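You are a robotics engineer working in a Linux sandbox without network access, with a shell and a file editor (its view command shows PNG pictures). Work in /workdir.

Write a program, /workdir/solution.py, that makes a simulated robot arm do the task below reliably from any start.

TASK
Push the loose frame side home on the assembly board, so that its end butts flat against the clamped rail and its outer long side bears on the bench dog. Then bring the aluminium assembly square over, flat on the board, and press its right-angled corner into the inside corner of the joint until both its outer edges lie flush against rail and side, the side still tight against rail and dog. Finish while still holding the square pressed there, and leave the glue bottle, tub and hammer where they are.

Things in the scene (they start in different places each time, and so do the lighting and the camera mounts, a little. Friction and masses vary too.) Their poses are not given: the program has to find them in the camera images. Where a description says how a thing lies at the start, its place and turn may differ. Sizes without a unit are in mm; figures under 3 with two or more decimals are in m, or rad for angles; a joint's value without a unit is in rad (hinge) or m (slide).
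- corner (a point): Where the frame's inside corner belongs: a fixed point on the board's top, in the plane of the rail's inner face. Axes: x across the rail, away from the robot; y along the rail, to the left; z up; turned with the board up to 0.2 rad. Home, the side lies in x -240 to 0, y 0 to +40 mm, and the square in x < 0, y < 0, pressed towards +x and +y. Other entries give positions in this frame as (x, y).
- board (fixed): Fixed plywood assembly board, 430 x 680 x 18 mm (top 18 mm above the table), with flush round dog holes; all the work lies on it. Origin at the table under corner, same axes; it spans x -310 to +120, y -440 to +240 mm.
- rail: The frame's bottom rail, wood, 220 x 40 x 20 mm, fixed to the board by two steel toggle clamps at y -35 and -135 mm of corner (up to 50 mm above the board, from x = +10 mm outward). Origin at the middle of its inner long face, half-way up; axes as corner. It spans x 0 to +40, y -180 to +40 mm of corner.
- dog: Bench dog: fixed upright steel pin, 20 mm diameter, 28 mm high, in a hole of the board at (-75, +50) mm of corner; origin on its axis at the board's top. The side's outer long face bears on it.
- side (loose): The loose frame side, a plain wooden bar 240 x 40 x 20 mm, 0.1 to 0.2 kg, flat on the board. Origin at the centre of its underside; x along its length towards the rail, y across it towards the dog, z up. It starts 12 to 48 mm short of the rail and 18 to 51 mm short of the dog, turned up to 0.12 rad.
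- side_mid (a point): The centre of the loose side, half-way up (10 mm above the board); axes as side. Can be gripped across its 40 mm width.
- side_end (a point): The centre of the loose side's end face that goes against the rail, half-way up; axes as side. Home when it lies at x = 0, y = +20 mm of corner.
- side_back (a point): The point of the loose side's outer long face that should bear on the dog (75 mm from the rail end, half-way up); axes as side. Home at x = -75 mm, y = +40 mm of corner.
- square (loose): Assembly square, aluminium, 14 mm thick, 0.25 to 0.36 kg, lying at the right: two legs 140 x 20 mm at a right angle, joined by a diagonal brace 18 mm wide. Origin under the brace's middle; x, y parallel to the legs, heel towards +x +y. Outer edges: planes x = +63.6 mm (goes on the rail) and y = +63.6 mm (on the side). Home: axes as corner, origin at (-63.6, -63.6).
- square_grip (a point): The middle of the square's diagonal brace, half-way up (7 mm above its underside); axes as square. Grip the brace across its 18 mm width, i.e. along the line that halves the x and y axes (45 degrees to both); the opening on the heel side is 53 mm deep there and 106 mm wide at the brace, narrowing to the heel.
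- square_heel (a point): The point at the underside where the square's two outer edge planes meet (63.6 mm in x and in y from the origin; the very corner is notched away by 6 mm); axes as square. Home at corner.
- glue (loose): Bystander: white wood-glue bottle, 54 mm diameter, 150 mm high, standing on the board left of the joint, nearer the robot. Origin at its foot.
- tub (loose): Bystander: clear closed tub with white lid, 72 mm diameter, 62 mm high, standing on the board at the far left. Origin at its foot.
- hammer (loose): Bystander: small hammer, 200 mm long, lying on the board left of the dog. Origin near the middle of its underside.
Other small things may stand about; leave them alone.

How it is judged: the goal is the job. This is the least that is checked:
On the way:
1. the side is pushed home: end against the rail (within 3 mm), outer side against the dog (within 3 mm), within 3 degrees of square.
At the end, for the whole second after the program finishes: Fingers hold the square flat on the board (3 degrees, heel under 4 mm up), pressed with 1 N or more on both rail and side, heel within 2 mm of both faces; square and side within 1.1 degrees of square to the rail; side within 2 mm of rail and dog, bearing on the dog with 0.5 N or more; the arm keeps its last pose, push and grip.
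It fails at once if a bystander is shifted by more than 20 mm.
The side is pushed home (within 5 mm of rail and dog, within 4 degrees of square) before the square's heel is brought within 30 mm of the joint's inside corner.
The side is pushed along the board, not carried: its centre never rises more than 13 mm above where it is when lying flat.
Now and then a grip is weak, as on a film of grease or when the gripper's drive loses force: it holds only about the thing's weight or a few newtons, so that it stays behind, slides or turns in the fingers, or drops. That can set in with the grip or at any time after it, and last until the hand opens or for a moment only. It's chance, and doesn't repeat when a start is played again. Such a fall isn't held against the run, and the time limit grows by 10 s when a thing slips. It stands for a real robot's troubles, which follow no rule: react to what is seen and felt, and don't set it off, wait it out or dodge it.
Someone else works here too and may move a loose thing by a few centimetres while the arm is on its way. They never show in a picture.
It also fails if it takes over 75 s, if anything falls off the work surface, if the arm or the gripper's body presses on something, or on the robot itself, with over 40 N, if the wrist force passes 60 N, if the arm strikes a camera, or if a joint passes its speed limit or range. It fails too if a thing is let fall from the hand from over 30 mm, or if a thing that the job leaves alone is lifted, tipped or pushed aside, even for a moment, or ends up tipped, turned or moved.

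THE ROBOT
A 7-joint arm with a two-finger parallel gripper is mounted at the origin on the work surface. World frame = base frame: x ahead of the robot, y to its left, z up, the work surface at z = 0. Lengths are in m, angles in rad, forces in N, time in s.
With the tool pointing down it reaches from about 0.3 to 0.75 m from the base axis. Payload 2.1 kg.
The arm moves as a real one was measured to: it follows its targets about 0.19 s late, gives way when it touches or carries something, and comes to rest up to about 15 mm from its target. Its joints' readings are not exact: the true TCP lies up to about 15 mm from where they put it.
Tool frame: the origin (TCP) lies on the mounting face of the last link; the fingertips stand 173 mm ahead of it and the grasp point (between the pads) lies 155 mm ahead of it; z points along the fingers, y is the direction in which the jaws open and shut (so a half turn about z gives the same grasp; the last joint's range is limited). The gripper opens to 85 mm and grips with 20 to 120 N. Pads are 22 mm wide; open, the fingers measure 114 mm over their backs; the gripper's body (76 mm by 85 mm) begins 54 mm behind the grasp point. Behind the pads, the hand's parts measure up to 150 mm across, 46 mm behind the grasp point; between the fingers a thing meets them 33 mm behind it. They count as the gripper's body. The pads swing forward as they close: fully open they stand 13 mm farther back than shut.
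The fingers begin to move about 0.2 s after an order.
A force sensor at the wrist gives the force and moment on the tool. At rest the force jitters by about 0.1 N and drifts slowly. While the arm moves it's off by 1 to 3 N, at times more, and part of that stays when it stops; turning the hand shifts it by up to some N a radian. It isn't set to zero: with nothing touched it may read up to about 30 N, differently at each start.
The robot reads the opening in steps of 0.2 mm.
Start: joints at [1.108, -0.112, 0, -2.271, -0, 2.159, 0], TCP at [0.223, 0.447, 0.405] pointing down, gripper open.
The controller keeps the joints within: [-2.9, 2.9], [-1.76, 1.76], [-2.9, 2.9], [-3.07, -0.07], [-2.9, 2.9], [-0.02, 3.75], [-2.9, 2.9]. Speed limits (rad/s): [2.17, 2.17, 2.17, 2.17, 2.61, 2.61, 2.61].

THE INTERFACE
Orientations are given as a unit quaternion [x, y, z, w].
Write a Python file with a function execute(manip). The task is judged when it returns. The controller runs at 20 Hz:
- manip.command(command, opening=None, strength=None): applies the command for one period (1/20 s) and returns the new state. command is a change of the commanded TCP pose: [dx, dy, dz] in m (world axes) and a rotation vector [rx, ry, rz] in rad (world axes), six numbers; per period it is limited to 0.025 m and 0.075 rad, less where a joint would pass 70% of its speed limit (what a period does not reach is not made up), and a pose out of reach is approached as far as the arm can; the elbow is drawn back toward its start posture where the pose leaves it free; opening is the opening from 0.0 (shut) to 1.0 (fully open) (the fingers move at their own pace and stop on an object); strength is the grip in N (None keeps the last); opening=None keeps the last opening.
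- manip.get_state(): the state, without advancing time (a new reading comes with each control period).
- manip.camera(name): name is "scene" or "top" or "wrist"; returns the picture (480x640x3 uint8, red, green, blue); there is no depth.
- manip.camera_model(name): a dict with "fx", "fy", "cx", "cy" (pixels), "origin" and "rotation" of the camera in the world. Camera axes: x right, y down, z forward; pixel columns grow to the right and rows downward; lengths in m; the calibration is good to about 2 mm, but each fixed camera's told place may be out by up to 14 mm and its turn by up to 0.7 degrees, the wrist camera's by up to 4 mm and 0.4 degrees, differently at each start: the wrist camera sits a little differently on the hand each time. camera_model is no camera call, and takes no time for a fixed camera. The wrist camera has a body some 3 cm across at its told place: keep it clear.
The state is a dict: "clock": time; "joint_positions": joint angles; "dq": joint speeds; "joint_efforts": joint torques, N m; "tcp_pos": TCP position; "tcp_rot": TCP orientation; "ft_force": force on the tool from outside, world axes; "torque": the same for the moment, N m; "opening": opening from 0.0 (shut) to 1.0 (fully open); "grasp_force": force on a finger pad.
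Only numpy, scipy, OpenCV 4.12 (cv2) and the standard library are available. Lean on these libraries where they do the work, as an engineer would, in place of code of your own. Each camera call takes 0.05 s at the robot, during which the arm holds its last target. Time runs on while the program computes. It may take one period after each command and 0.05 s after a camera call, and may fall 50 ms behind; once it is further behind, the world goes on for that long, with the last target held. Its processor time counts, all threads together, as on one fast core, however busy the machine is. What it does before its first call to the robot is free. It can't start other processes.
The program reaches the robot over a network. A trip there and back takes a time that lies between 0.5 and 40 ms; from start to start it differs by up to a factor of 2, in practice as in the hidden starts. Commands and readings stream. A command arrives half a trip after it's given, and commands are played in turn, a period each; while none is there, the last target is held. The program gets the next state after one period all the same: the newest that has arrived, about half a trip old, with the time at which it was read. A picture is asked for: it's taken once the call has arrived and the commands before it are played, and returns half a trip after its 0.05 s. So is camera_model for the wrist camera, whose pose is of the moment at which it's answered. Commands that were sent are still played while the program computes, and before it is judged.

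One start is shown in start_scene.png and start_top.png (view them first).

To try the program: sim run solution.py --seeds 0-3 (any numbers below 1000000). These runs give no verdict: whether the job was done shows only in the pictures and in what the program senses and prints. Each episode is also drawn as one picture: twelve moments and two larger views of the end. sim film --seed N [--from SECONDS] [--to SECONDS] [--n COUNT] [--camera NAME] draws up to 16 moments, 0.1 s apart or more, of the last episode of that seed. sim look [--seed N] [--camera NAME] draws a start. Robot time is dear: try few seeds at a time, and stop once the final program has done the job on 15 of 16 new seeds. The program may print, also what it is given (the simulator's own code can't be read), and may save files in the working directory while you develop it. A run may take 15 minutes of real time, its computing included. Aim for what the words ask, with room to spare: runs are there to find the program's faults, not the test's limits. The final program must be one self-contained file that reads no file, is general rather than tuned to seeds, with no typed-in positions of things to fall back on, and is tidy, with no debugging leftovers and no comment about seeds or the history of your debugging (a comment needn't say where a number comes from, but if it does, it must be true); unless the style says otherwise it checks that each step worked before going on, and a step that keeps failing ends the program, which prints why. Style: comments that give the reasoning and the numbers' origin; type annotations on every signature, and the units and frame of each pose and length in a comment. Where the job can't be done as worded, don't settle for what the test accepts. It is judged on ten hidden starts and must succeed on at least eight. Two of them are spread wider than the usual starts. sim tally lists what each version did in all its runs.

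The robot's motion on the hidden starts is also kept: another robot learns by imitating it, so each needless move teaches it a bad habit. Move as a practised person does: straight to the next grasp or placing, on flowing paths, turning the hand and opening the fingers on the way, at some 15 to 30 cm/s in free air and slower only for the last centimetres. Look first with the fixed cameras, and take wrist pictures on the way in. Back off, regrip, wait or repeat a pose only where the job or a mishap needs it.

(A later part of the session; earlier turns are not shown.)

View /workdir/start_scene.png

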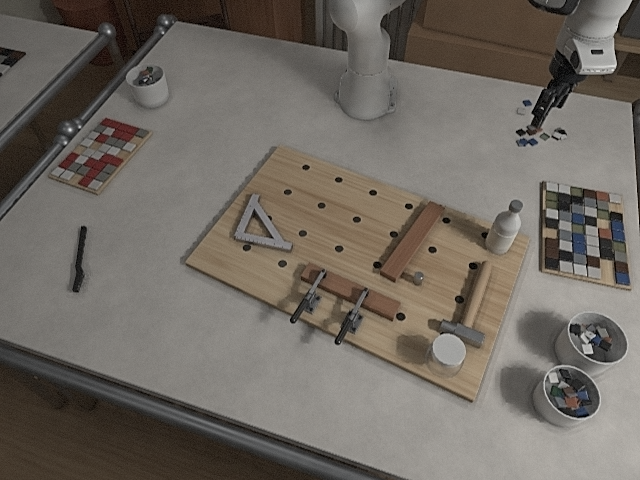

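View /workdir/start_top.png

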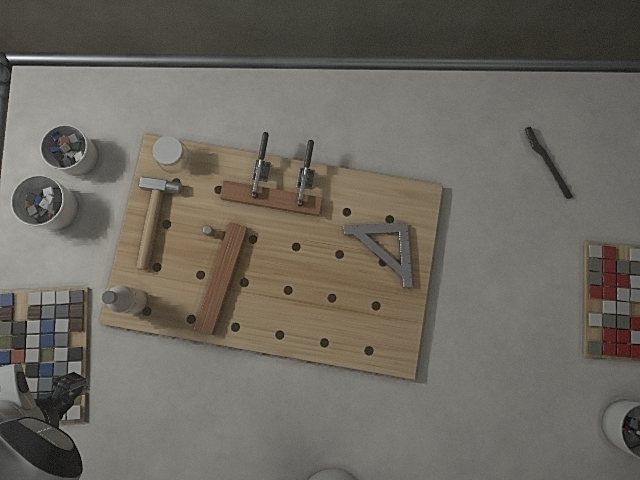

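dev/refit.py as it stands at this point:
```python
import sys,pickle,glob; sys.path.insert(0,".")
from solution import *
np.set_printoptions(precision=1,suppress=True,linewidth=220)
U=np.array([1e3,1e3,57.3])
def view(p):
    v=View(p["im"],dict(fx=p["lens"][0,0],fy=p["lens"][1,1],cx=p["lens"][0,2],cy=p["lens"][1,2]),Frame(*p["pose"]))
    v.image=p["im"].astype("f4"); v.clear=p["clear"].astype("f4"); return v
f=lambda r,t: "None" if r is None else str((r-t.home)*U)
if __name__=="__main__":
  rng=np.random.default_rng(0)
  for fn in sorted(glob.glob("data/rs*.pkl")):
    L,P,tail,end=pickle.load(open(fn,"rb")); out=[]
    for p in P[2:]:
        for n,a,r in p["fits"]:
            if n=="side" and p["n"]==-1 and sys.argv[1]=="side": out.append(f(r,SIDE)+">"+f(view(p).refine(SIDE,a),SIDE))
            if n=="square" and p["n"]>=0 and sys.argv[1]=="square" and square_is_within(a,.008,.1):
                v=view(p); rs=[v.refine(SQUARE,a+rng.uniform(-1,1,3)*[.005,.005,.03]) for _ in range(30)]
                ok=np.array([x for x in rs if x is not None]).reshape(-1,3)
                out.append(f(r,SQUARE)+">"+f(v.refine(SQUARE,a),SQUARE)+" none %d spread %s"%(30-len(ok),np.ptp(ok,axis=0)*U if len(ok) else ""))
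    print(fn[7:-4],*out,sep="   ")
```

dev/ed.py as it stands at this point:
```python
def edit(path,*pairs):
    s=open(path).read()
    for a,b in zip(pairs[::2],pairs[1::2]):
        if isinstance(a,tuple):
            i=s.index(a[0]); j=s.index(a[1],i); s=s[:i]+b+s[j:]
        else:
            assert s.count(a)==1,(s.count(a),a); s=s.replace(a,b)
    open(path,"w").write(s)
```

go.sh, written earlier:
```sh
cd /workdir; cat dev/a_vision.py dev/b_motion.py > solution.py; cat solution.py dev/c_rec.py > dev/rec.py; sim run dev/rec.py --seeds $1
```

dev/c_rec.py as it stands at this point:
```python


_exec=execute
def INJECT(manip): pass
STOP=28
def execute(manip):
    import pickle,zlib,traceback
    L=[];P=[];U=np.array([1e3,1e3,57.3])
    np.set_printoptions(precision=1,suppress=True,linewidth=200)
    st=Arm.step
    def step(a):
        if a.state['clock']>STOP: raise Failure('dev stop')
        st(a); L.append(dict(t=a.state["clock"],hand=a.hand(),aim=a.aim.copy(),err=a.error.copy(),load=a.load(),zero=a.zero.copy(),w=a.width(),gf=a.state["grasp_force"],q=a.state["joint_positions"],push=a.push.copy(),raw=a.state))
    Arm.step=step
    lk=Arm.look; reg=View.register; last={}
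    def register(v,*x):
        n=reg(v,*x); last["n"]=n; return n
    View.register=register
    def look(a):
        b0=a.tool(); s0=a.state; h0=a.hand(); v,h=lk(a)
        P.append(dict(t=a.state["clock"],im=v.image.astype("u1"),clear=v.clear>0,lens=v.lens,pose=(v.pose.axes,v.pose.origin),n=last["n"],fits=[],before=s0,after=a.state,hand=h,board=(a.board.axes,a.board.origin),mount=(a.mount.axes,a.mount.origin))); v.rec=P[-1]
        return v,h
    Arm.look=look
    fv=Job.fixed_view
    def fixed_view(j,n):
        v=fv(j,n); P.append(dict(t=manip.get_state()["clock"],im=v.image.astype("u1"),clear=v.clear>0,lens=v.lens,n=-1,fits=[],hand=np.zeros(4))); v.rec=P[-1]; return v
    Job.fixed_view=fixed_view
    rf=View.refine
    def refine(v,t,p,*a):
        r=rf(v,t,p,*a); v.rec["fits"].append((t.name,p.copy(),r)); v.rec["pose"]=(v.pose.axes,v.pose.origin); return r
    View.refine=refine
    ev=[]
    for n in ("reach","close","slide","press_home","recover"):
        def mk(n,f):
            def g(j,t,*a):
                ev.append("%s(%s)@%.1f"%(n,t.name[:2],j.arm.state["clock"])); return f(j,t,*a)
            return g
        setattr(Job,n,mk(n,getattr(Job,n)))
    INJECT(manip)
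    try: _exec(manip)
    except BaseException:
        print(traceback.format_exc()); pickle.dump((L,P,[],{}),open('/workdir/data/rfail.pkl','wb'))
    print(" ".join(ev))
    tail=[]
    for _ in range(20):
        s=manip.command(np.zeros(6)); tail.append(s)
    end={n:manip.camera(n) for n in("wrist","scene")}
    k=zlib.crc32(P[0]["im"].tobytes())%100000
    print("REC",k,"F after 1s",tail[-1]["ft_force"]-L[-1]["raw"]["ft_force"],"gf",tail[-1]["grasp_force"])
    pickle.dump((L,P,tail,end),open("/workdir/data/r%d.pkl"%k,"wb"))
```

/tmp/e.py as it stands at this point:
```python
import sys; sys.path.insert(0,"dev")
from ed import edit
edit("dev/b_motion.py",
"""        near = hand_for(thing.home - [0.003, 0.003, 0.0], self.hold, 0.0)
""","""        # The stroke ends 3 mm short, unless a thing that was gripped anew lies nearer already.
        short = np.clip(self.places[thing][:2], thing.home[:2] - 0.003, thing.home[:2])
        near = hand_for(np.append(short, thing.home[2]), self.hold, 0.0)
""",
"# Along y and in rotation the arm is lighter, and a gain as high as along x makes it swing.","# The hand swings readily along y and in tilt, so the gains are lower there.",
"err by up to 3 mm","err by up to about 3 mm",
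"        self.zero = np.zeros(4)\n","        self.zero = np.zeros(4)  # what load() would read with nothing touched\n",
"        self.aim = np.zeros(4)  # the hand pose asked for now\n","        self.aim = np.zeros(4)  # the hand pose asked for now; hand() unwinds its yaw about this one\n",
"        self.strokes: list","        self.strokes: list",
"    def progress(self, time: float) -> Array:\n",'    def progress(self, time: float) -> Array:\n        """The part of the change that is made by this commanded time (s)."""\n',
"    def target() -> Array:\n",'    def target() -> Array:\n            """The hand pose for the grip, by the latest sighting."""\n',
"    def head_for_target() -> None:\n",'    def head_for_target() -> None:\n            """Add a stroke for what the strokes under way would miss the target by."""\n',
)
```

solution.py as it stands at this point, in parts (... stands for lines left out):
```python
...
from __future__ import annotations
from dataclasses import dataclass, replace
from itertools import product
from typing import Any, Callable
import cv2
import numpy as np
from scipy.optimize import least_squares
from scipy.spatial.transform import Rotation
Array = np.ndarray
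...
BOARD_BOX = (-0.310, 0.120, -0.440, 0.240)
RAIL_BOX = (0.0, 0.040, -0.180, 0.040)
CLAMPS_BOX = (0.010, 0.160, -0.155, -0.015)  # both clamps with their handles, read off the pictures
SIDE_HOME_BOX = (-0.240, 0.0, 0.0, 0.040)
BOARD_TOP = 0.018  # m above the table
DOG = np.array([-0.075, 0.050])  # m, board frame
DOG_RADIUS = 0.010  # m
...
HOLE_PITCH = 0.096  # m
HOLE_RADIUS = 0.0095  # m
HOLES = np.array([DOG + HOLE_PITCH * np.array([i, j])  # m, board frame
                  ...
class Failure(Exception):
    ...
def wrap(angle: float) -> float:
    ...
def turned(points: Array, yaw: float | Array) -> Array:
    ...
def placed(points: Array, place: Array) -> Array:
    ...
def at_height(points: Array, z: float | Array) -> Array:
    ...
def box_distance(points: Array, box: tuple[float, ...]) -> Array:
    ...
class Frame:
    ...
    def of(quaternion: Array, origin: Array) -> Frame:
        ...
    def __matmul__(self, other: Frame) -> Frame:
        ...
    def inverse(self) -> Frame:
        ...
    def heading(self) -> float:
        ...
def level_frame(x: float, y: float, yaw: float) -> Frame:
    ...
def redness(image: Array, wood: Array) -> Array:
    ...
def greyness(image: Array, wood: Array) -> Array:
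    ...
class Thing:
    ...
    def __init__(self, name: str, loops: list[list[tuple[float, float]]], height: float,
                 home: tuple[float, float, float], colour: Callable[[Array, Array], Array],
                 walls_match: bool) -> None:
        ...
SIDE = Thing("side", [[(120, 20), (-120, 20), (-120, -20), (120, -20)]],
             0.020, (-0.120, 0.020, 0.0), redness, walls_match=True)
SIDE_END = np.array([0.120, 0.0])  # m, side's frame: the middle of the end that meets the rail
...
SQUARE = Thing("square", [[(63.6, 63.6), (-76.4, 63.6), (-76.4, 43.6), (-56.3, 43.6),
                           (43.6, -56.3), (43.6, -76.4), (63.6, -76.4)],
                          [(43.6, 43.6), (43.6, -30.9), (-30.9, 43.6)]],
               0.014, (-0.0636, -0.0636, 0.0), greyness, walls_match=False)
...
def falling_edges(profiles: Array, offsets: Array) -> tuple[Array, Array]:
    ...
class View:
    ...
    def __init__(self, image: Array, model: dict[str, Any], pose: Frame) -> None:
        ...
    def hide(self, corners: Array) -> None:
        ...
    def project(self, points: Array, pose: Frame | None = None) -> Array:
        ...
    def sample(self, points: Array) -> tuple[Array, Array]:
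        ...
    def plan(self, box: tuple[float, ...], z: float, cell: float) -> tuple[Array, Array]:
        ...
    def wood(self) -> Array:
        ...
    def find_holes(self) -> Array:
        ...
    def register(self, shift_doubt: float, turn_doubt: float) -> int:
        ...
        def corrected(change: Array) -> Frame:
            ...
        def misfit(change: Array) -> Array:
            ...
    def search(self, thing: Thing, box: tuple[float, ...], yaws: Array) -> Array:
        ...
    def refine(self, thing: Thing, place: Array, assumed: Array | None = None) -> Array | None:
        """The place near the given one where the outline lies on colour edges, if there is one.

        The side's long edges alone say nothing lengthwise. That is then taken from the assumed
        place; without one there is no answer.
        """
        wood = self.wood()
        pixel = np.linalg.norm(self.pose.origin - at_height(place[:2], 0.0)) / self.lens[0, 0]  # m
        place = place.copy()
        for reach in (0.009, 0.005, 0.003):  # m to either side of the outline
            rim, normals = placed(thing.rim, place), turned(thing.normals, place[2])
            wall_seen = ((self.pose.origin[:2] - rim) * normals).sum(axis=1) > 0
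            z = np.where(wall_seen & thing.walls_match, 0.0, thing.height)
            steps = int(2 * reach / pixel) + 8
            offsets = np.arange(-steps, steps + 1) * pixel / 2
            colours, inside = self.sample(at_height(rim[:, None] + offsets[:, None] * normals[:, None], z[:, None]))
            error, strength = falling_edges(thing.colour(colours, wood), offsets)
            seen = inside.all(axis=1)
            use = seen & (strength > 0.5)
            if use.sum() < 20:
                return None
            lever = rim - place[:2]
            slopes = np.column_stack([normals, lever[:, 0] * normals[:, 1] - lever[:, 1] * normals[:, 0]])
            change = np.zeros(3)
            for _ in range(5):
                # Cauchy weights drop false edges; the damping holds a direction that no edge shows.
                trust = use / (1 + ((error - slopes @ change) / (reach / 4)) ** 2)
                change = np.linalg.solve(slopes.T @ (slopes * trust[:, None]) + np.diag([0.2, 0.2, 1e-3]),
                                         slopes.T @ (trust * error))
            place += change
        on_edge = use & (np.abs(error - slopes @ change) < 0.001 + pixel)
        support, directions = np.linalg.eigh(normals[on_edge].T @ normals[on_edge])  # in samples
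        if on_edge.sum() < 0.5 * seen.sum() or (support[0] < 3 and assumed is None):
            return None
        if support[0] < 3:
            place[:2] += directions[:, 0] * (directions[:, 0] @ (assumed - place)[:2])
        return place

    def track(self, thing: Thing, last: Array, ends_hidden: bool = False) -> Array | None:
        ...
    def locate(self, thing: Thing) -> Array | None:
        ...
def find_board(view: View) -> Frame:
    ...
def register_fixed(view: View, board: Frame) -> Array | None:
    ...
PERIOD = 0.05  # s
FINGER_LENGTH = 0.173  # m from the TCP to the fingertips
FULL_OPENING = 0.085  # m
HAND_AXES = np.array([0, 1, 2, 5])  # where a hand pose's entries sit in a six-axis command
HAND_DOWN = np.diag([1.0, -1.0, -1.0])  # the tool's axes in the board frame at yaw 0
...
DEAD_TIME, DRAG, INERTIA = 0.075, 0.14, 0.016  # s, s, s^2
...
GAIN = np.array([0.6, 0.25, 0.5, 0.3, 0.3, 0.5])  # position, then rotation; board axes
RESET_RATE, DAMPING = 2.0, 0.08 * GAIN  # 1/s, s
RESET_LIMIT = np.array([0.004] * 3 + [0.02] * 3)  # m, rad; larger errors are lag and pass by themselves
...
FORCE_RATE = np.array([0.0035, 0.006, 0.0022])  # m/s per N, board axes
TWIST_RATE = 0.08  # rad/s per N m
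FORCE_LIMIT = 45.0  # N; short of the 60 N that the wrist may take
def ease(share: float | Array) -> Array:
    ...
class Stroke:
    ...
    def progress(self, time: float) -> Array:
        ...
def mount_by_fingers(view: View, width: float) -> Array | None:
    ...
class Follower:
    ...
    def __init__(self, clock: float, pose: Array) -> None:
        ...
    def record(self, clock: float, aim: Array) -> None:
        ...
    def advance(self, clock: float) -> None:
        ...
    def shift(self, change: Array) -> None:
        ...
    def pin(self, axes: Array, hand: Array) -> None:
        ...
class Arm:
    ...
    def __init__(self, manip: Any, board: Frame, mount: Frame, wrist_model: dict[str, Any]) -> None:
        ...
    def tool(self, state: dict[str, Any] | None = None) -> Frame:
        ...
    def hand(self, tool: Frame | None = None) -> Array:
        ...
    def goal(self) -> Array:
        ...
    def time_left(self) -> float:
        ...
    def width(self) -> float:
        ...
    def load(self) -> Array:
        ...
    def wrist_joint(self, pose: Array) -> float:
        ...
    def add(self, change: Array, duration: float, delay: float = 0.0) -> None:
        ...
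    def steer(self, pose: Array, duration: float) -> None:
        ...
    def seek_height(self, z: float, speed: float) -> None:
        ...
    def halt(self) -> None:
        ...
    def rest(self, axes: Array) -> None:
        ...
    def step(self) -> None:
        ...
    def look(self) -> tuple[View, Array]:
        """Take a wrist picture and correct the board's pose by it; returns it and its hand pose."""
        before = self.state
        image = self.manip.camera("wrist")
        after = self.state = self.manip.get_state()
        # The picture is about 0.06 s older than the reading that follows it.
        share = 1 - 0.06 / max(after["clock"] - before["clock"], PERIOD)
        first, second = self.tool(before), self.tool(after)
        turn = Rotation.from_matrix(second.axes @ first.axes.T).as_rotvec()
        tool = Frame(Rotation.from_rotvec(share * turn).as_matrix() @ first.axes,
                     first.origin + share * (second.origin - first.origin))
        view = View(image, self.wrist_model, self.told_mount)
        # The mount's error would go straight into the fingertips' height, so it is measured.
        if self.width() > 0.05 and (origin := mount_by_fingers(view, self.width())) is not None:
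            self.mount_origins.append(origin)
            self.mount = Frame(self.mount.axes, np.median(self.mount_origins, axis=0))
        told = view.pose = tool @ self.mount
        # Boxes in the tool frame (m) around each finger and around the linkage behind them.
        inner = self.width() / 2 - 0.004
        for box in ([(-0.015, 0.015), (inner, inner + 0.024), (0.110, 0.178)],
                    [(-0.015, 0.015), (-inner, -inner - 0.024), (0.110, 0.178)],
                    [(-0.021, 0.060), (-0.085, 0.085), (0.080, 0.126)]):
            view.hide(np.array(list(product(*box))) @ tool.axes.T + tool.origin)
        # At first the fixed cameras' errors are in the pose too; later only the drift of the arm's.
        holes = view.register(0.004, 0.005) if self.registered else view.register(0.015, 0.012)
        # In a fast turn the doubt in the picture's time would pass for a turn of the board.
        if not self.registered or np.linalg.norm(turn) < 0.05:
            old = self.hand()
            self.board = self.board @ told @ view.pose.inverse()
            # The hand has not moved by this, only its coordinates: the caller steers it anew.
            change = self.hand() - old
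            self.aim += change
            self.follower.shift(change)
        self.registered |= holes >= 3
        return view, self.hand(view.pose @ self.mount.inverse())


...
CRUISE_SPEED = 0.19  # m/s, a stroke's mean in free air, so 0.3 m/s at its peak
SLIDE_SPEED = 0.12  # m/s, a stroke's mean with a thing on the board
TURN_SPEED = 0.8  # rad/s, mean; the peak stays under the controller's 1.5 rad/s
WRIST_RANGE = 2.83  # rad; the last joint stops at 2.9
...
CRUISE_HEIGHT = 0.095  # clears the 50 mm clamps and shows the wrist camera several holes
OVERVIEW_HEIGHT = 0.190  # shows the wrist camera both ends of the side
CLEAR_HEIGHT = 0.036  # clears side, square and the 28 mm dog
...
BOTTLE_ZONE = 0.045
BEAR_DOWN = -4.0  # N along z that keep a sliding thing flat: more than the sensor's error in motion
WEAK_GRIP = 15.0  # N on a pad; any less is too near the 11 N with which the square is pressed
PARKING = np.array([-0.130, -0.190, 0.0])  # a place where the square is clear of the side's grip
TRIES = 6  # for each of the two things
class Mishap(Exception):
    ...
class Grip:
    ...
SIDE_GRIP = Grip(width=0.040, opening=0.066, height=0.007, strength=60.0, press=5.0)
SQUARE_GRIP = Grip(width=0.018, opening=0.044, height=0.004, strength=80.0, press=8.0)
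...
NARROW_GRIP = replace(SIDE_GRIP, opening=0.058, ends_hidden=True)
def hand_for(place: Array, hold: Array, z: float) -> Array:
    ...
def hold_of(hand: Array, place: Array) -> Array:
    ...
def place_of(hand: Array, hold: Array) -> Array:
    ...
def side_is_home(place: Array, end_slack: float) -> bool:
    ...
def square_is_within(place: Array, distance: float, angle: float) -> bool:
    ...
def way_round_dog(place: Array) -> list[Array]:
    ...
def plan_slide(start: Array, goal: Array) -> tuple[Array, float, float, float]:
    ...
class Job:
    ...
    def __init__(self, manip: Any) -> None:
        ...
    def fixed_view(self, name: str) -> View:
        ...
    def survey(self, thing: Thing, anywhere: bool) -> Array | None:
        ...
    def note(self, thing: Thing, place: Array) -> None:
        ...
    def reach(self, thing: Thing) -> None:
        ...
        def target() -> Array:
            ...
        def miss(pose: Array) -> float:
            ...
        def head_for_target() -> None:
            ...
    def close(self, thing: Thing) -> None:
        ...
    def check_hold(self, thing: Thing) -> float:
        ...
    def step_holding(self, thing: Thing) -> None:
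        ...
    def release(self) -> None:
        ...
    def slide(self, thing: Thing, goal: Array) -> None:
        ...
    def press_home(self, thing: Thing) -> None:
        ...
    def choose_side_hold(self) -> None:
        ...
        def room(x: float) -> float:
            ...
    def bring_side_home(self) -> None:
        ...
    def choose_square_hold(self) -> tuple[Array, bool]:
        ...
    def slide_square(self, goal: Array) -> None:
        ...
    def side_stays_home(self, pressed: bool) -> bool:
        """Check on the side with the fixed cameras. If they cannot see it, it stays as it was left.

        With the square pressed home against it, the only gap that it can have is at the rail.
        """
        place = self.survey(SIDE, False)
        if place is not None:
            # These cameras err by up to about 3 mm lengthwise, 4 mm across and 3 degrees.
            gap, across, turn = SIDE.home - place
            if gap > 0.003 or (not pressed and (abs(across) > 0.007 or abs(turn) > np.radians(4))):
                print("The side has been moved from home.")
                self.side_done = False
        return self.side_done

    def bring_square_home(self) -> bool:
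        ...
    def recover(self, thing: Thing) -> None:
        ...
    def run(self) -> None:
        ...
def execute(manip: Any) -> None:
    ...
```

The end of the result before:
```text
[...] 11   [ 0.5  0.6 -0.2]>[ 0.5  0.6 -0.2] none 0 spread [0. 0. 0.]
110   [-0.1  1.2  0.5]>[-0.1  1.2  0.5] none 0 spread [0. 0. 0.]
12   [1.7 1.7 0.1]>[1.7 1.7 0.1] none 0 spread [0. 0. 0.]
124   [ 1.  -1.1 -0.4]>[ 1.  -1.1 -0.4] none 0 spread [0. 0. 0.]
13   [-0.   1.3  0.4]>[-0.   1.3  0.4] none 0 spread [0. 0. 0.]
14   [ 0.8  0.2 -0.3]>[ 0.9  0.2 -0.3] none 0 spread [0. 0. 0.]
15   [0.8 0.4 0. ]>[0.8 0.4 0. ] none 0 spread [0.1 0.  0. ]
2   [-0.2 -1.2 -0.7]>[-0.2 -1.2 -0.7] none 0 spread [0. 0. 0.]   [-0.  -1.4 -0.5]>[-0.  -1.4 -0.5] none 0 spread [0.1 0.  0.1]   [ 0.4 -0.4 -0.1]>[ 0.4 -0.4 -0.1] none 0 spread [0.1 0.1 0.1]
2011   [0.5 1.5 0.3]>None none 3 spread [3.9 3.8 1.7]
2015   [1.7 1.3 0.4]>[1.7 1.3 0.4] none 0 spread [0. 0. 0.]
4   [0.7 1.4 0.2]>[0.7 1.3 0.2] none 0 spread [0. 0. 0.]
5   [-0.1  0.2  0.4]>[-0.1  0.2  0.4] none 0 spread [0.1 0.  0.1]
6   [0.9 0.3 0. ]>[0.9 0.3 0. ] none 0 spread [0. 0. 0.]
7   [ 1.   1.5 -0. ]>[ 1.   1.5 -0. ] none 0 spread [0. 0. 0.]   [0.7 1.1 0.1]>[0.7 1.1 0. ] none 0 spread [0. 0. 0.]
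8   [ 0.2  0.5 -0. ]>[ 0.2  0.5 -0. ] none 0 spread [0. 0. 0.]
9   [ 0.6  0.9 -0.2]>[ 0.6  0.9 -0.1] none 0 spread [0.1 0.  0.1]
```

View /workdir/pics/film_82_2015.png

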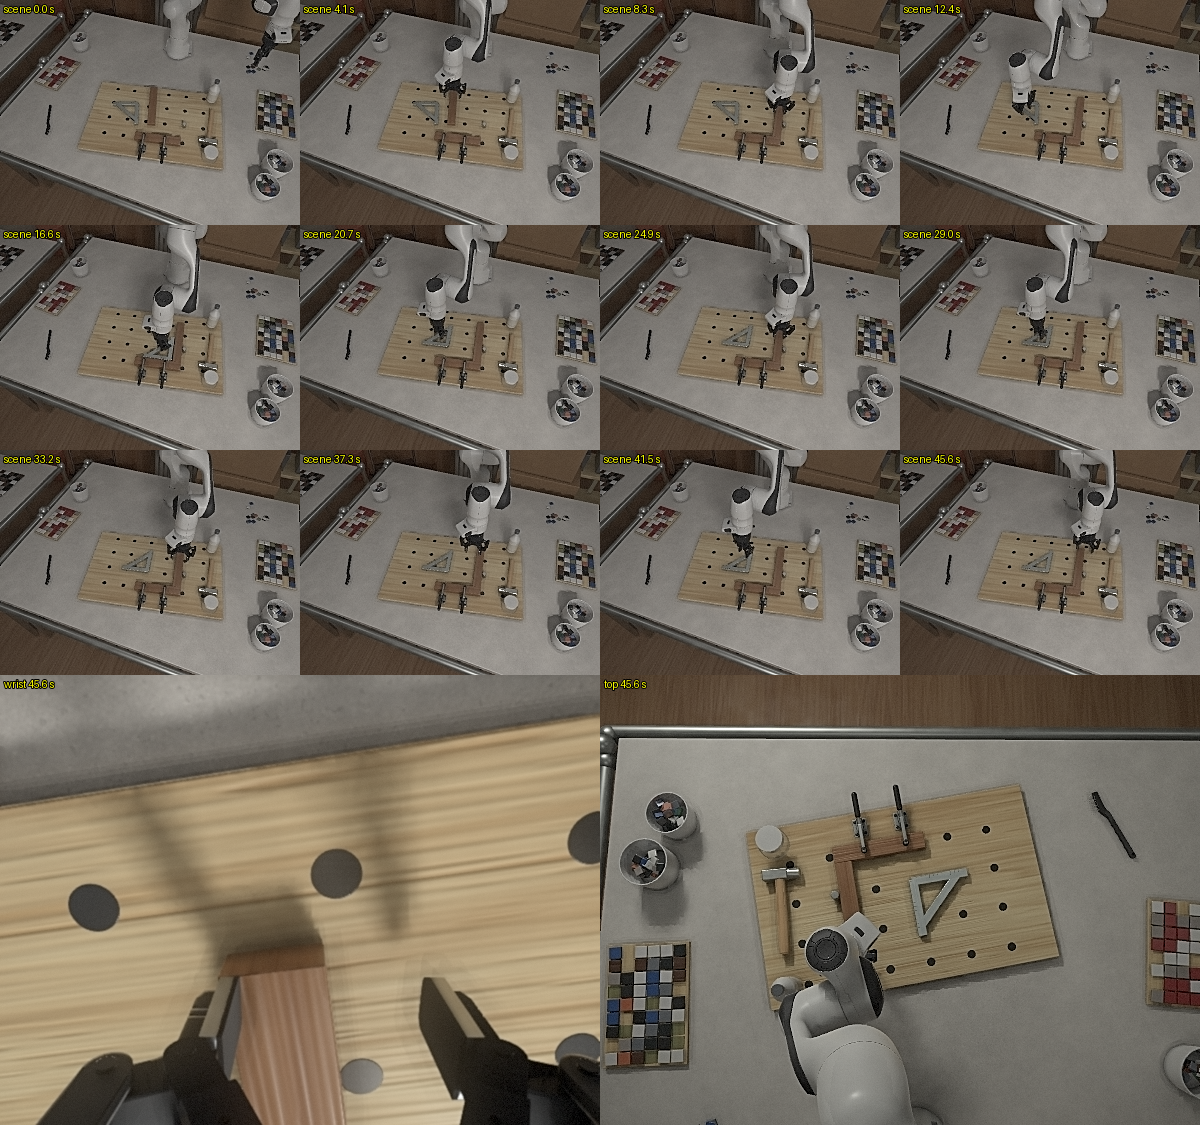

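```bash
cd /workdir; python3 - <<'E'
s=open('dev/c_rec.py').read()
s=s.replace("STOP=28","STOP=47").replace("        st(a); L.append","        if L and np.linalg.norm(a.state['ft_force']-L[0]['raw']['ft_force'])>28: raise Failure('dev force stop')\n        st(a); L.append")
s=s.replace('    tail=[]\n','    tail=[]; pickle.dump((L,P,[],{}),open("/workdir/data/rlast.pkl","wb"))\n')
open('dev/c_rec.py','w').write(s)
E
cp data/rs2015.pkl data/rs2015a.pkl; cp data/rs2011.pkl data/rs2011a.pkl; bash dev/go.sh 2015 | tee /tmp/o; cp data/rlast.pkl data/rs2015.pkl; python3 dev/show.py s2015 | tail -n +18
```

```text
seed 2015: ran (49.27 s, 0.07 s of it while the program computed)
  peaks (forces smoothed over 0.04 s; joint_speed as a share of its limit): {'wrist_N': 38.34, 'joint_speed': 0.54}
  printed:
    The side has been moved from home.
    The side has been moved from home.
    The side has been moved from home.
    Stopped: dev force stop.
    reach(si)@0.3 close(si)@5.0 slide(si)@5.6 press_home(si)@7.1 reach(sq)@9.0 close(sq)@12.4 slide(sq)@13.1 press_home(sq)@15.4 slide(sq)@18.1 reach(si)@20.3 close(si)@23.6 press_home(si)@24.3 reach(sq)@25.6 close(sq)@28.8 slide(sq)@29.4 press_home(sq)@30.7 slide(sq)@32.6 reach(si)@34.7 close(si)@37.9 press_home(si)@38.5 reach(sq)@39.9 close(sq)@43.2 reach(si)@44.2
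    REC 38679 F after 1s [ 36.8  11.4 -91.6] gf 2.746928330467462
seed 2015 drawn, picture: /workdir/pics/film_85_2015.png
1 run
pic 18.23 n=-1 [0. 0. 0. 0.] [('side', array([-124. ,   20.9,    1.6]))] 
pic 19.68 n=0 [-118.4 -167.4    5.6  -44.9] [('square', array([-117.4, -167.8,   -0.1]))] (array([638.9, 144.7,  17.8]), array([-0.9, -0.6, 10.3]))
pic 21.62 n=3 [-143.1  -58.3   91.9  -17.1] [('side', array([-120.6,   19.9,    0.3]))] (array([638.9, 144.7,  17.8]), array([-0.9, -0.6, 10.3]))
pic 22.07 n=4 [-154.7    2.8   87.2   -2.5] [('side', array([-120.4,   19. ,   -0.2]))] (array([640.4, 144.9,  22.6]), array([-0.9, -0.6, 10.4]))
pic 22.52 n=2 [-154.5   19.5   44.2    0.9] [('side', array([-119.5,   18.9,    0. ]))] (array([638.8, 146.2,  25.5]), array([-0.9, -0.6, 10.4]))
pic 24.26 n=1 [-147.7   17.9    8.     0.3] [('side', array([-118.9,   17.4,    0.3]))] (array([638.1, 147. ,  24.9]), array([-0.9, -0.6, 10.4]))
pic 25.30 n=1 [-147.7   19.2    8.2   -0. ] [('side', array([-118.9,   18.6,   -0. ]))] (array([638.3, 147.3,  24.9]), array([-0.9, -0.6, 10.4]))
pic 26.90 n=3 [-138.9  -94.9  101.6  -24.6] [('square', array([-130.6, -189.9,    0. ]))] (array([638.3, 147.3,  24.9]), array([-0.9, -0.6, 10.4]))
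pic 27.35 n=4 [-132.7 -162.7   97.1  -40.9] [('square', array([-130.5, -190.2,    0. ]))] (array([637.9, 144. ,  19.5]), array([-1. , -0.5, 10.6]))
pic 27.79 n=1 [-131.  -189.5   56.6  -45.6] [('square', array([-130.1, -189.9,   -0. ]))] (array([637.5, 143.9,  19.6]), array([-1. , -0.5, 10.6]))
pic 29.43 n=0 [-128.5 -189.     3.5  -45.5] [('square', array([-128.8, -188.4,   -0.4]))] (array([637.5, 143.9,  19.6]), array([-1. , -0.5, 10.6]))
pic 29.52 n=-1 [0. 0. 0. 0.] [('side', array([-121. ,   18.4,    0.7]))] 
pic 30.68 n=1 [ -98.  -111.8    5.3  -44.6] [('square', array([ -98.3, -111. ,    0.5]))] (array([638.3, 145. ,  19.2]), array([-1. , -0.5, 10.6]))
pic 32.58 n=1 [-62.4 -63.5   6.6 -45.2] [('square', array([-62.4, -63.2,   0.1]))] (array([638.8, 145.7,  18.8]), array([-1. , -0.5, 10.6]))
pic 32.66 n=-1 [0. 0. 0. 0.] [('side', array([-123.3,   21.2,    1.7]))] 
pic 34.05 n=0 [-113.6 -166.4    4.7  -45.3] [('square', array([-113.9, -165.7,   -0.2]))] (array([638.8, 145.7,  18.8]), array([-1. , -0.5, 10.6]))
pic 35.99 n=3 [-141.4  -58.3   93.4  -17.4] [('side', array([-120.6,   19.9,    0.3]))] (array([638.8, 145.7,  18.8]), array([-1. , -0.5, 10.6]))
pic 36.49 n=4 [-155.2    8.3   85.1   -1.5] [('side', array([-120.5,   18.8,   -0.2]))] (array([640.5, 144.8,  22.5]), array([-0.9, -0.6, 10.4]))
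pic 36.99 n=2 [-154.1   17.6   36.7    0.9] [('side', array([-119.4,   18.8,    0.1]))] (array([638.7, 146.5,  24.8]), array([-0.9, -0.6, 10.4]))
pic 38.53 n=1 [-147.8   18.2    7.3    0.4] [('side', array([-119. ,   17.8,    0.4]))] (array([638.3, 147. ,  24.3]), array([-0.9, -0.6, 10.4]))
pic 39.58 n=1 [-147.9   19.6    7.5   -0. ] [('side', array([-119.2,   18.9,   -0.2]))] (array([638.7, 147.2,  24. ]), array([-0.9, -0.6, 10.4]))
pic 41.17 n=3 [-137.4  -94.5  100.1  -24.6] [('square', array([-128.8, -189.8,    0.1]))] (array([638.7, 147.2,  24. ]), array([-0.9, -0.6, 10.4]))
pic 41.67 n=3 [-130.6 -170.1   91.9  -42.3] [('square', array([-128.6, -190.2,    0. ]))] (array([638. , 144.7,  18.9]), array([-1. , -0.5, 10.6]))
pic 42.17 n=1 [-127.6 -187.8   44.6  -45.7] [('square', array([-128.7, -189. ,   -0.1]))] (array([639.2, 144. ,  15.8]), array([-1.1, -0.5, 10.6]))
pic 43.81 n=0 [-127.4 -192.2    4.8  -45.8] [('square', array([-130.8, -190.1,   -0.7]))] (array([645.5, 149.8,   5.7]), array([-1.1, -0.5, 10.6]))
pic 43.90 n=-1 [0. 0. 0. 0.] [('side', array([-123.7,   18.3,    0.5]))] 
pic 45.49 n=0 [-142.7  -55.    98.3  -15.2] [('side', None)] (array([645.5, 149.8,   5.7]), array([-1.1, -0.5, 10.6]))
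pic 45.99 n=0 [-149.2   12.9   96.8    0.8] [('side', None)] (array([669.6, 161.8, -46.5]), array([-1.1, -0.5, 10.6]))
pic 46.08 n=-1 [0. 0. 0. 0.] [('side', array([-105.8,   19. ,   -0.3]))] 
pic 46.58 n=0 [-183.2   10.6  166.4    4.8] [('side', None)] (array([ 792.7,  224.9, -343.1]), array([-1.1, -0.5, 10.6]))
pic 46.67 n=-1 [0. 0. 0. 0.] [('side', array([-49.9,  18.9,   0.3]))]
```

```bash
cd /workdir; python3 - <<'E'
import pickle,numpy as np
L,P,_,_=pickle.load(open('data/rs2015.pkl','rb'))
print(["%.0e"%np.abs(p['board'][0].T@p['board'][0]-np.eye(3)).max() for p in P if 'board' in p])
E
cat > /tmp/z.py <<'E'
import sys; sys.path.insert(0,"dev")
from refit import *
rows=[]
for fn,t in (("2015",13.1),("2015",18.2),("2015",43.9),("4",None),("2011",17.3)):
    L,P,_,_=pickle.load(open(f"data/rs{fn}.pkl","rb"))
    c=[p for p in P[2:] if p["n"]==-1]; p=c[-1] if t is None else min(c,key=lambda p:abs(p["t"]-t))
    v=view(p); plan,_=v.plan((-.28,.06,-.03,.07),.02,.0005)
    col=np.clip((redness(plan,v.wood())+1)*85,0,255)
    im=np.hstack([np.clip(plan*1.6,0,255),np.dstack([col]*3)]).astype("u1").copy()
    for o in (0,plan.shape[1]):
        for x in (80,560): cv2.line(im,(o+x,0),(o+x,40),(0,255,0)); cv2.line(im,(o+x,160),(o+x,200),(0,255,0))
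    rows.append(im); print(fn,p["fits"])
cv2.imwrite("pics/m.png",np.vstack(rows)[...,::-1])
E
python3 /tmp/z.py
```

View /workdir/pics/m.png

```text
['2e-15', '6e-15', '2e-14', '6e-14', '2e-13', '5e-13', '2e-12', '2e-12', '5e-12', '1e-11', '4e-11', '4e-11', '1e-10', '4e-10', '1e-09', '1e-09', '3e-09', '1e-08', '3e-08', '9e-08', '9e-08', '3e-07', '8e-07', '3e-06', '8e-06', '2e-05', '7e-05', '7e-05', '2e-04', '6e-04', '2e-03', '6e-03', '6e-03', '2e-02', '5e-02', '2e-01', '2e-01', '6e-01', '3e+00']
2015 [('side', array([-0.1,  0. , -0. ]), array([-0.1,  0. ,  0. ]))]
2015 [('side', array([-0.1,  0. ,  0. ]), array([-0.1,  0. ,  0. ]))]
2015 [('side', array([-0.1,  0. , -0. ]), array([-0.1,  0. ,  0. ]))]
4 [('side', array([-0.1,  0. ,  0. ]), array([-0.1,  0. ,  0. ]))]
2011 [('side', array([-0.1,  0. ,  0. ]), array([-0.1,  0. ,  0. ]))]
```

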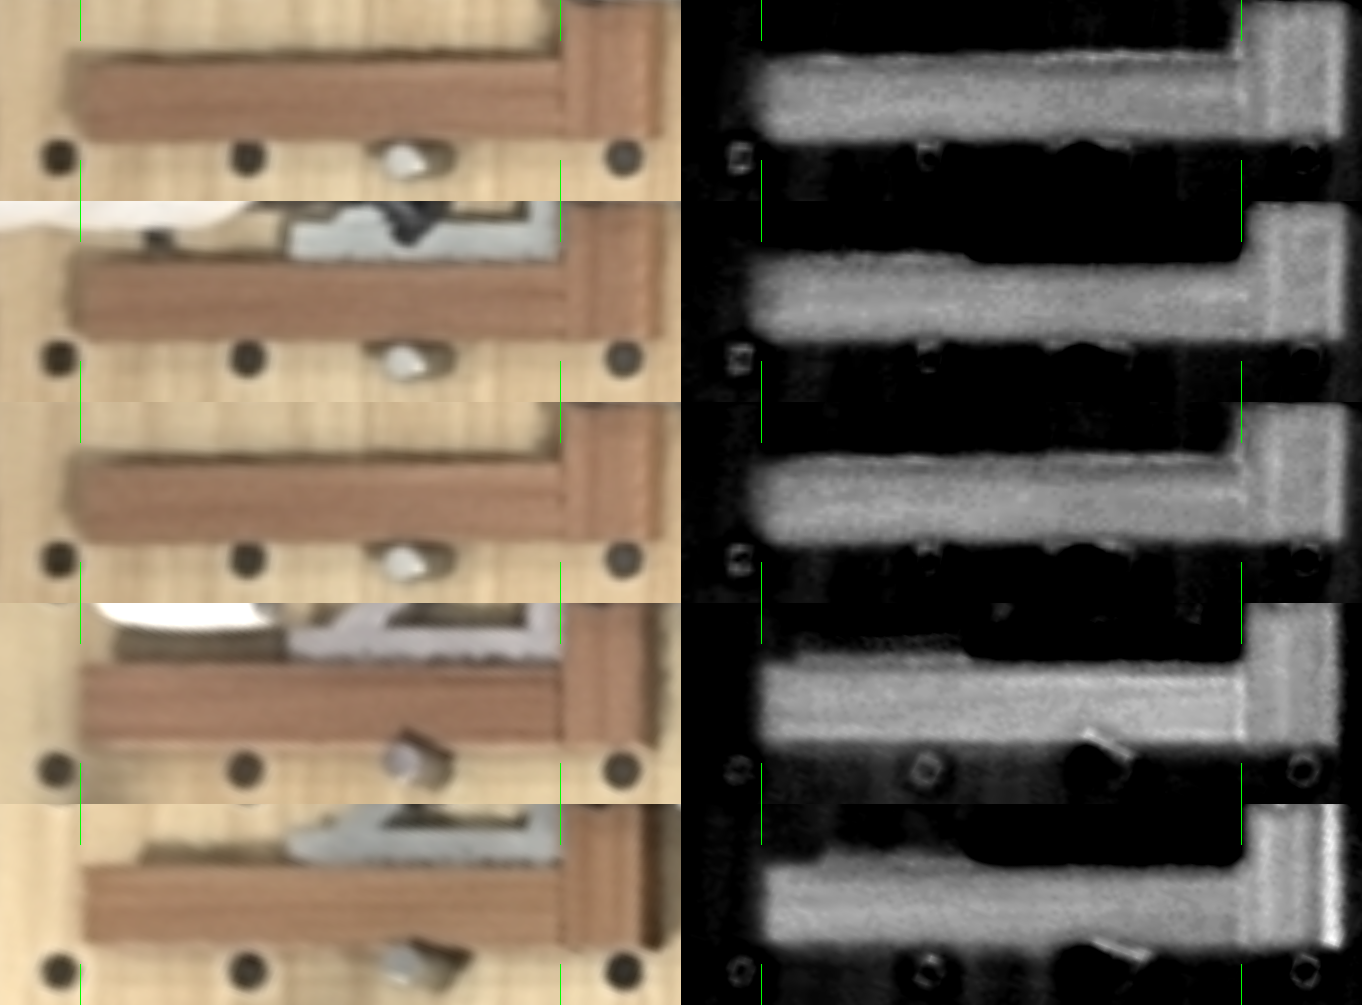

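```bash
cd /workdir; python3 - <<'E'
import sys; sys.path.insert(0,'dev')
from ed import edit
edit('dev/a_vision.py','''        place = place.copy()
        for reach in''','''        # An edge that lies against a stop is not used: the rail has the side's colour, and both
        # stand 6 mm above the square and so overhang it in a slanting view.
        stops = (RAIL_BOX, SIDE_HOME_BOX) if thing is SQUARE else (RAIL_BOX,)
        place = place.copy()
        for reach in''',
'''            seen = inside.all(axis=1)
''','''            seen = inside.all(axis=1) & np.all([box_distance(rim, box) > 0.010 for box in stops], axis=0)
''')
edit('dev/b_motion.py','''            self.board = self.board @ told @ view.pose.inverse()
''','''            board = self.board @ told @ view.pose.inverse()
            # Rounding errors in the axes would triple with every picture, so they are squared up.
            self.board = Frame(Rotation.from_matrix(board.axes).as_matrix(), board.origin)
''',
('''            # These cameras err by up to about 3 mm''','''                print("The side has been moved'''),
'''            # These cameras err by up to about 4.5 mm and 3 degrees; a move is some centimetres.
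            gap, across, turn = SIDE.home - place
            if gap > 0.007 or (not pressed and (abs(across) > 0.007 or abs(turn) > np.radians(4))):
''')
E
sed -n '/def side_stays_home/,/return self.side_done/p' dev/b_motion.py; cat dev/a_vision.py dev/b_motion.py > solution.py; python3 dev/refit.py side; python3 dev/refit.py square
```

```text
    def side_stays_home(self, pressed: bool) -> bool:
        """Check on the side with the fixed cameras. If they cannot see it, it stays as it was left.

        With the square pressed home against it, the only gap that it can have is at the rail.
        """
        place = self.survey(SIDE, False)
        if place is not None:
            # These cameras err by up to about 4.5 mm and 3 degrees; a move is some centimetres.
            gap, across, turn = SIDE.home - place
            if gap > 0.007 or (not pressed and (abs(across) > 0.007 or abs(turn) > np.radians(4))):
                print("The side has been moved from home.")
                self.side_done = False
        return self.side_done
10   [ 1.1  0.1 -0.8]>[ 1.1  0.1 -0.7]   [ 1.5 -0.   0.6]>[1.4 1.  1.3]
11   [ 1.1 -2.9 -1.8]>[ 1.1 -2.9 -1.8]   [ 0.9 -0.3  1. ]>[ 0.9 -0.2  1.1]
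110   [ 1.4 -4.5 -1.8]>[ 1.4 -4.3 -1.6]   [0.9 0.3 2.7]>[1.1 0.4 2.8]
12   [ 1.  -1.  -0.5]>[ 0.5 -0.9 -0.5]   [-0.4 -0.9  0.4]>[-0.4 -0.9  0.4]
124   [ 2.6 -0.3  0.3]>[ 2.7 -0.2  0.4]   [ 2.7 -0.3  0.2]>[ 2.7 -0.4  0.3]   [ 2.5 -0.1  1.1]>[ 2.6 -0.   1.2]
13   [ 1.8 -1.1  0.2]>[ 1.7 -1.2  0.1]   [1.7 2.7 0.2]>[1.6 2.2 0.6]
14   [ 1.  -1.1 -1.8]>[ 1.  -0.1 -0.8]   [1.3 0.6 0.8]>[1.7 1.  1. ]
15   [ 1.1 -2.5  1. ]>[ 1.2 -2.6  0.9]   [ 1.1 -3.1  0.8]>[ 1.2 -3.2  0.7]   [ 1.5 -0.5  1.7]>[ 1.3 -0.2  1.9]
2   [ 0.8 -0.9 -0.3]>[ 0.7 -1.  -0.4]   [1.3 0.  1.1]>[1.4 0.3 1.5]   [1.4 0.5 1.3]>[1.2 0.6 1.4]
2011   [ 0.9 -2.8  0.3]>[ 0.9 -2.8  0.4]   [ 1.5 -0.8  2.6]>[ 1.4 -0.7  2.7]
2011a   [ 0.9 -2.8  0.3]>[ 0.9 -2.8  0.4]   [ 1.5 -0.8  2.6]>[ 1.4 -0.7  2.7]
2015   [ 0.5 -1.1  0.1]>[ 0.7 -1.3 -0.5]   [-4.   0.9  1.6]>[-4.2  1.1  1.8]   [-1.  -1.6  0.7]>[-1.9 -2.7 -0.5]   [-3.3  1.2  1.7]>[-3.2  1.1  1.7]   [-3.7 -1.7  0.5]>[-2.9 -1.9  0.4]   [14.2 -1.  -0.3]>[14.  -2.8 -1.8]   [70.1 -1.1  0.3]>[69.5 -4.8 -2.8]
2015a   [-0.4 -1.4  0.3]>[-0.4 -1.4  0.3]   [-3.7  1.   1.8]>[-3.   0.9  2. ]
4   [ 0.1 -1.3  0.1]>[ 0.1 -1.5  0.1]   [-0.1 -2.2  1.8]>[ 0.1 -1.4  2.3]
5   [ 2.5 -1.1 -0.2]>[ 2.3 -2.2 -0.9]   [ 2.8 -0.9  0.1]>[ 2.8 -3.1 -1.5]   [2.6 0.2 2.1]>[2.6 0.5 2.4]
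6   [ 1.  -2.4 -1. ]>[ 1.  -2.4 -1. ]   [0.8 0.5 1.7]>[0.9 0.8 1.6]
7   [ 0.6 -2.4 -1.8]>[ 0.7 -2.9 -1.7]   [1.  0.1 2.3]>[ 0.9 -0.   2.5]   [ 0.9 -3.3 -0.9]>[ 0.9 -3.6 -0.8]   [1.  1.2 1.9]>[1.  1.2 1.9]
8   [ 0.2 -1.4 -1.2]>[ 0.4 -0.6 -0.7]   [ 0.1 -1.6 -1.2]>[ 0.1 -1.7 -1.3]   [ 0.7 -0.6  0.7]>[ 0.7 -0.4  0.8]
9   [ 2.1 -2.4 -0.7]>[ 2.1 -2.1 -0.6]   [ 2.2 -0.6  0.3]>[ 2.  -0.6  0.4]
10   [-0.   1.3  0.8]>[0.4 0.9 0.9] none 0 spread [0. 0. 0.]
11   [ 0.5  0.6 -0.2]>[ 0.4  0.8 -0.1] none 0 spread [0. 0. 0.]
110   [-0.1  1.2  0.5]>[0.3 0.7 0.8] none 0 spread [0. 0. 0.]
12   [1.7 1.7 0.1]>[1.7 1.7 0.1] none 0 spread [0. 0. 0.]
124   [ 1.  -1.1 -0.4]>[ 0.9 -1.  -0.5] none 0 spread [0. 0. 0.]
13   [-0.   1.3  0.4]>[0.8 0.5 0.6] none 0 spread [0. 0. 0.]
14   [ 0.8  0.2 -0.3]>[ 0.7  0.3 -0.4] none 0 spread [0. 0. 0.]
15   [0.8 0.4 0. ]>[ 0.5  0.7 -0.1] none 0 spread [0. 0. 0.]
2   [-0.2 -1.2 -0.7]>[-1.  -0.4 -0.8] none 0 spread [0.1 0.  0.1]   [-0.  -1.4 -0.5]>[-0.8 -0.9 -0.8] none 0 spread [0.1 0.  0. ]   [ 0.4 -0.4 -0.1]>[-0.4 -0.1 -0.5] none 0 spread [0. 0. 0.]
2011   [0.5 1.5 0.3]>[0.3 1.7 0.2] none 0 spread [0. 0. 0.]
2011a   [0.5 1.5 0.3]>[0.3 1.7 0.2] none 0 spread [0. 0. 0.]
2015   [1.7 1.3 0.4]>[1.4 1.6 0.3] none 0 spread [0. 0. 0.]   [1.2 0.4 0.1]>[ 0.8  0.8 -0. ] none 0 spread [0. 0. 0.]
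2015a   [1.7 1.3 0.4]>[1.4 1.5 0.2] none 0 spread [0. 0. 0.]
4   [0.7 1.4 0.2]>[1.1 0.8 0.5] none 0 spread [0. 0. 0.]
5   [-0.1  0.2  0.4]>[-0.4  0.2  0.1] none 0 spread [0. 0. 0.]
6   [0.9 0.3 0. ]>[ 0.4  1.  -0.1] none 0 spread [0. 0. 0.]
7   [ 1.   1.5 -0. ]>[1.2 1.5 0. ] none 0 spread [0. 0. 0.]   [0.7 1.1 0.1]>[0.6 1.2 0. ] none 0 spread [0. 0. 0.]
8   [ 0.2  0.5 -0. ]>[ 0.2  0.6 -0.1] none 0 spread [0. 0. 0.]
9   [ 0.6  0.9 -0.2]>[ 0.6  1.  -0. ] none 0 spread [0. 0. 0.]
```

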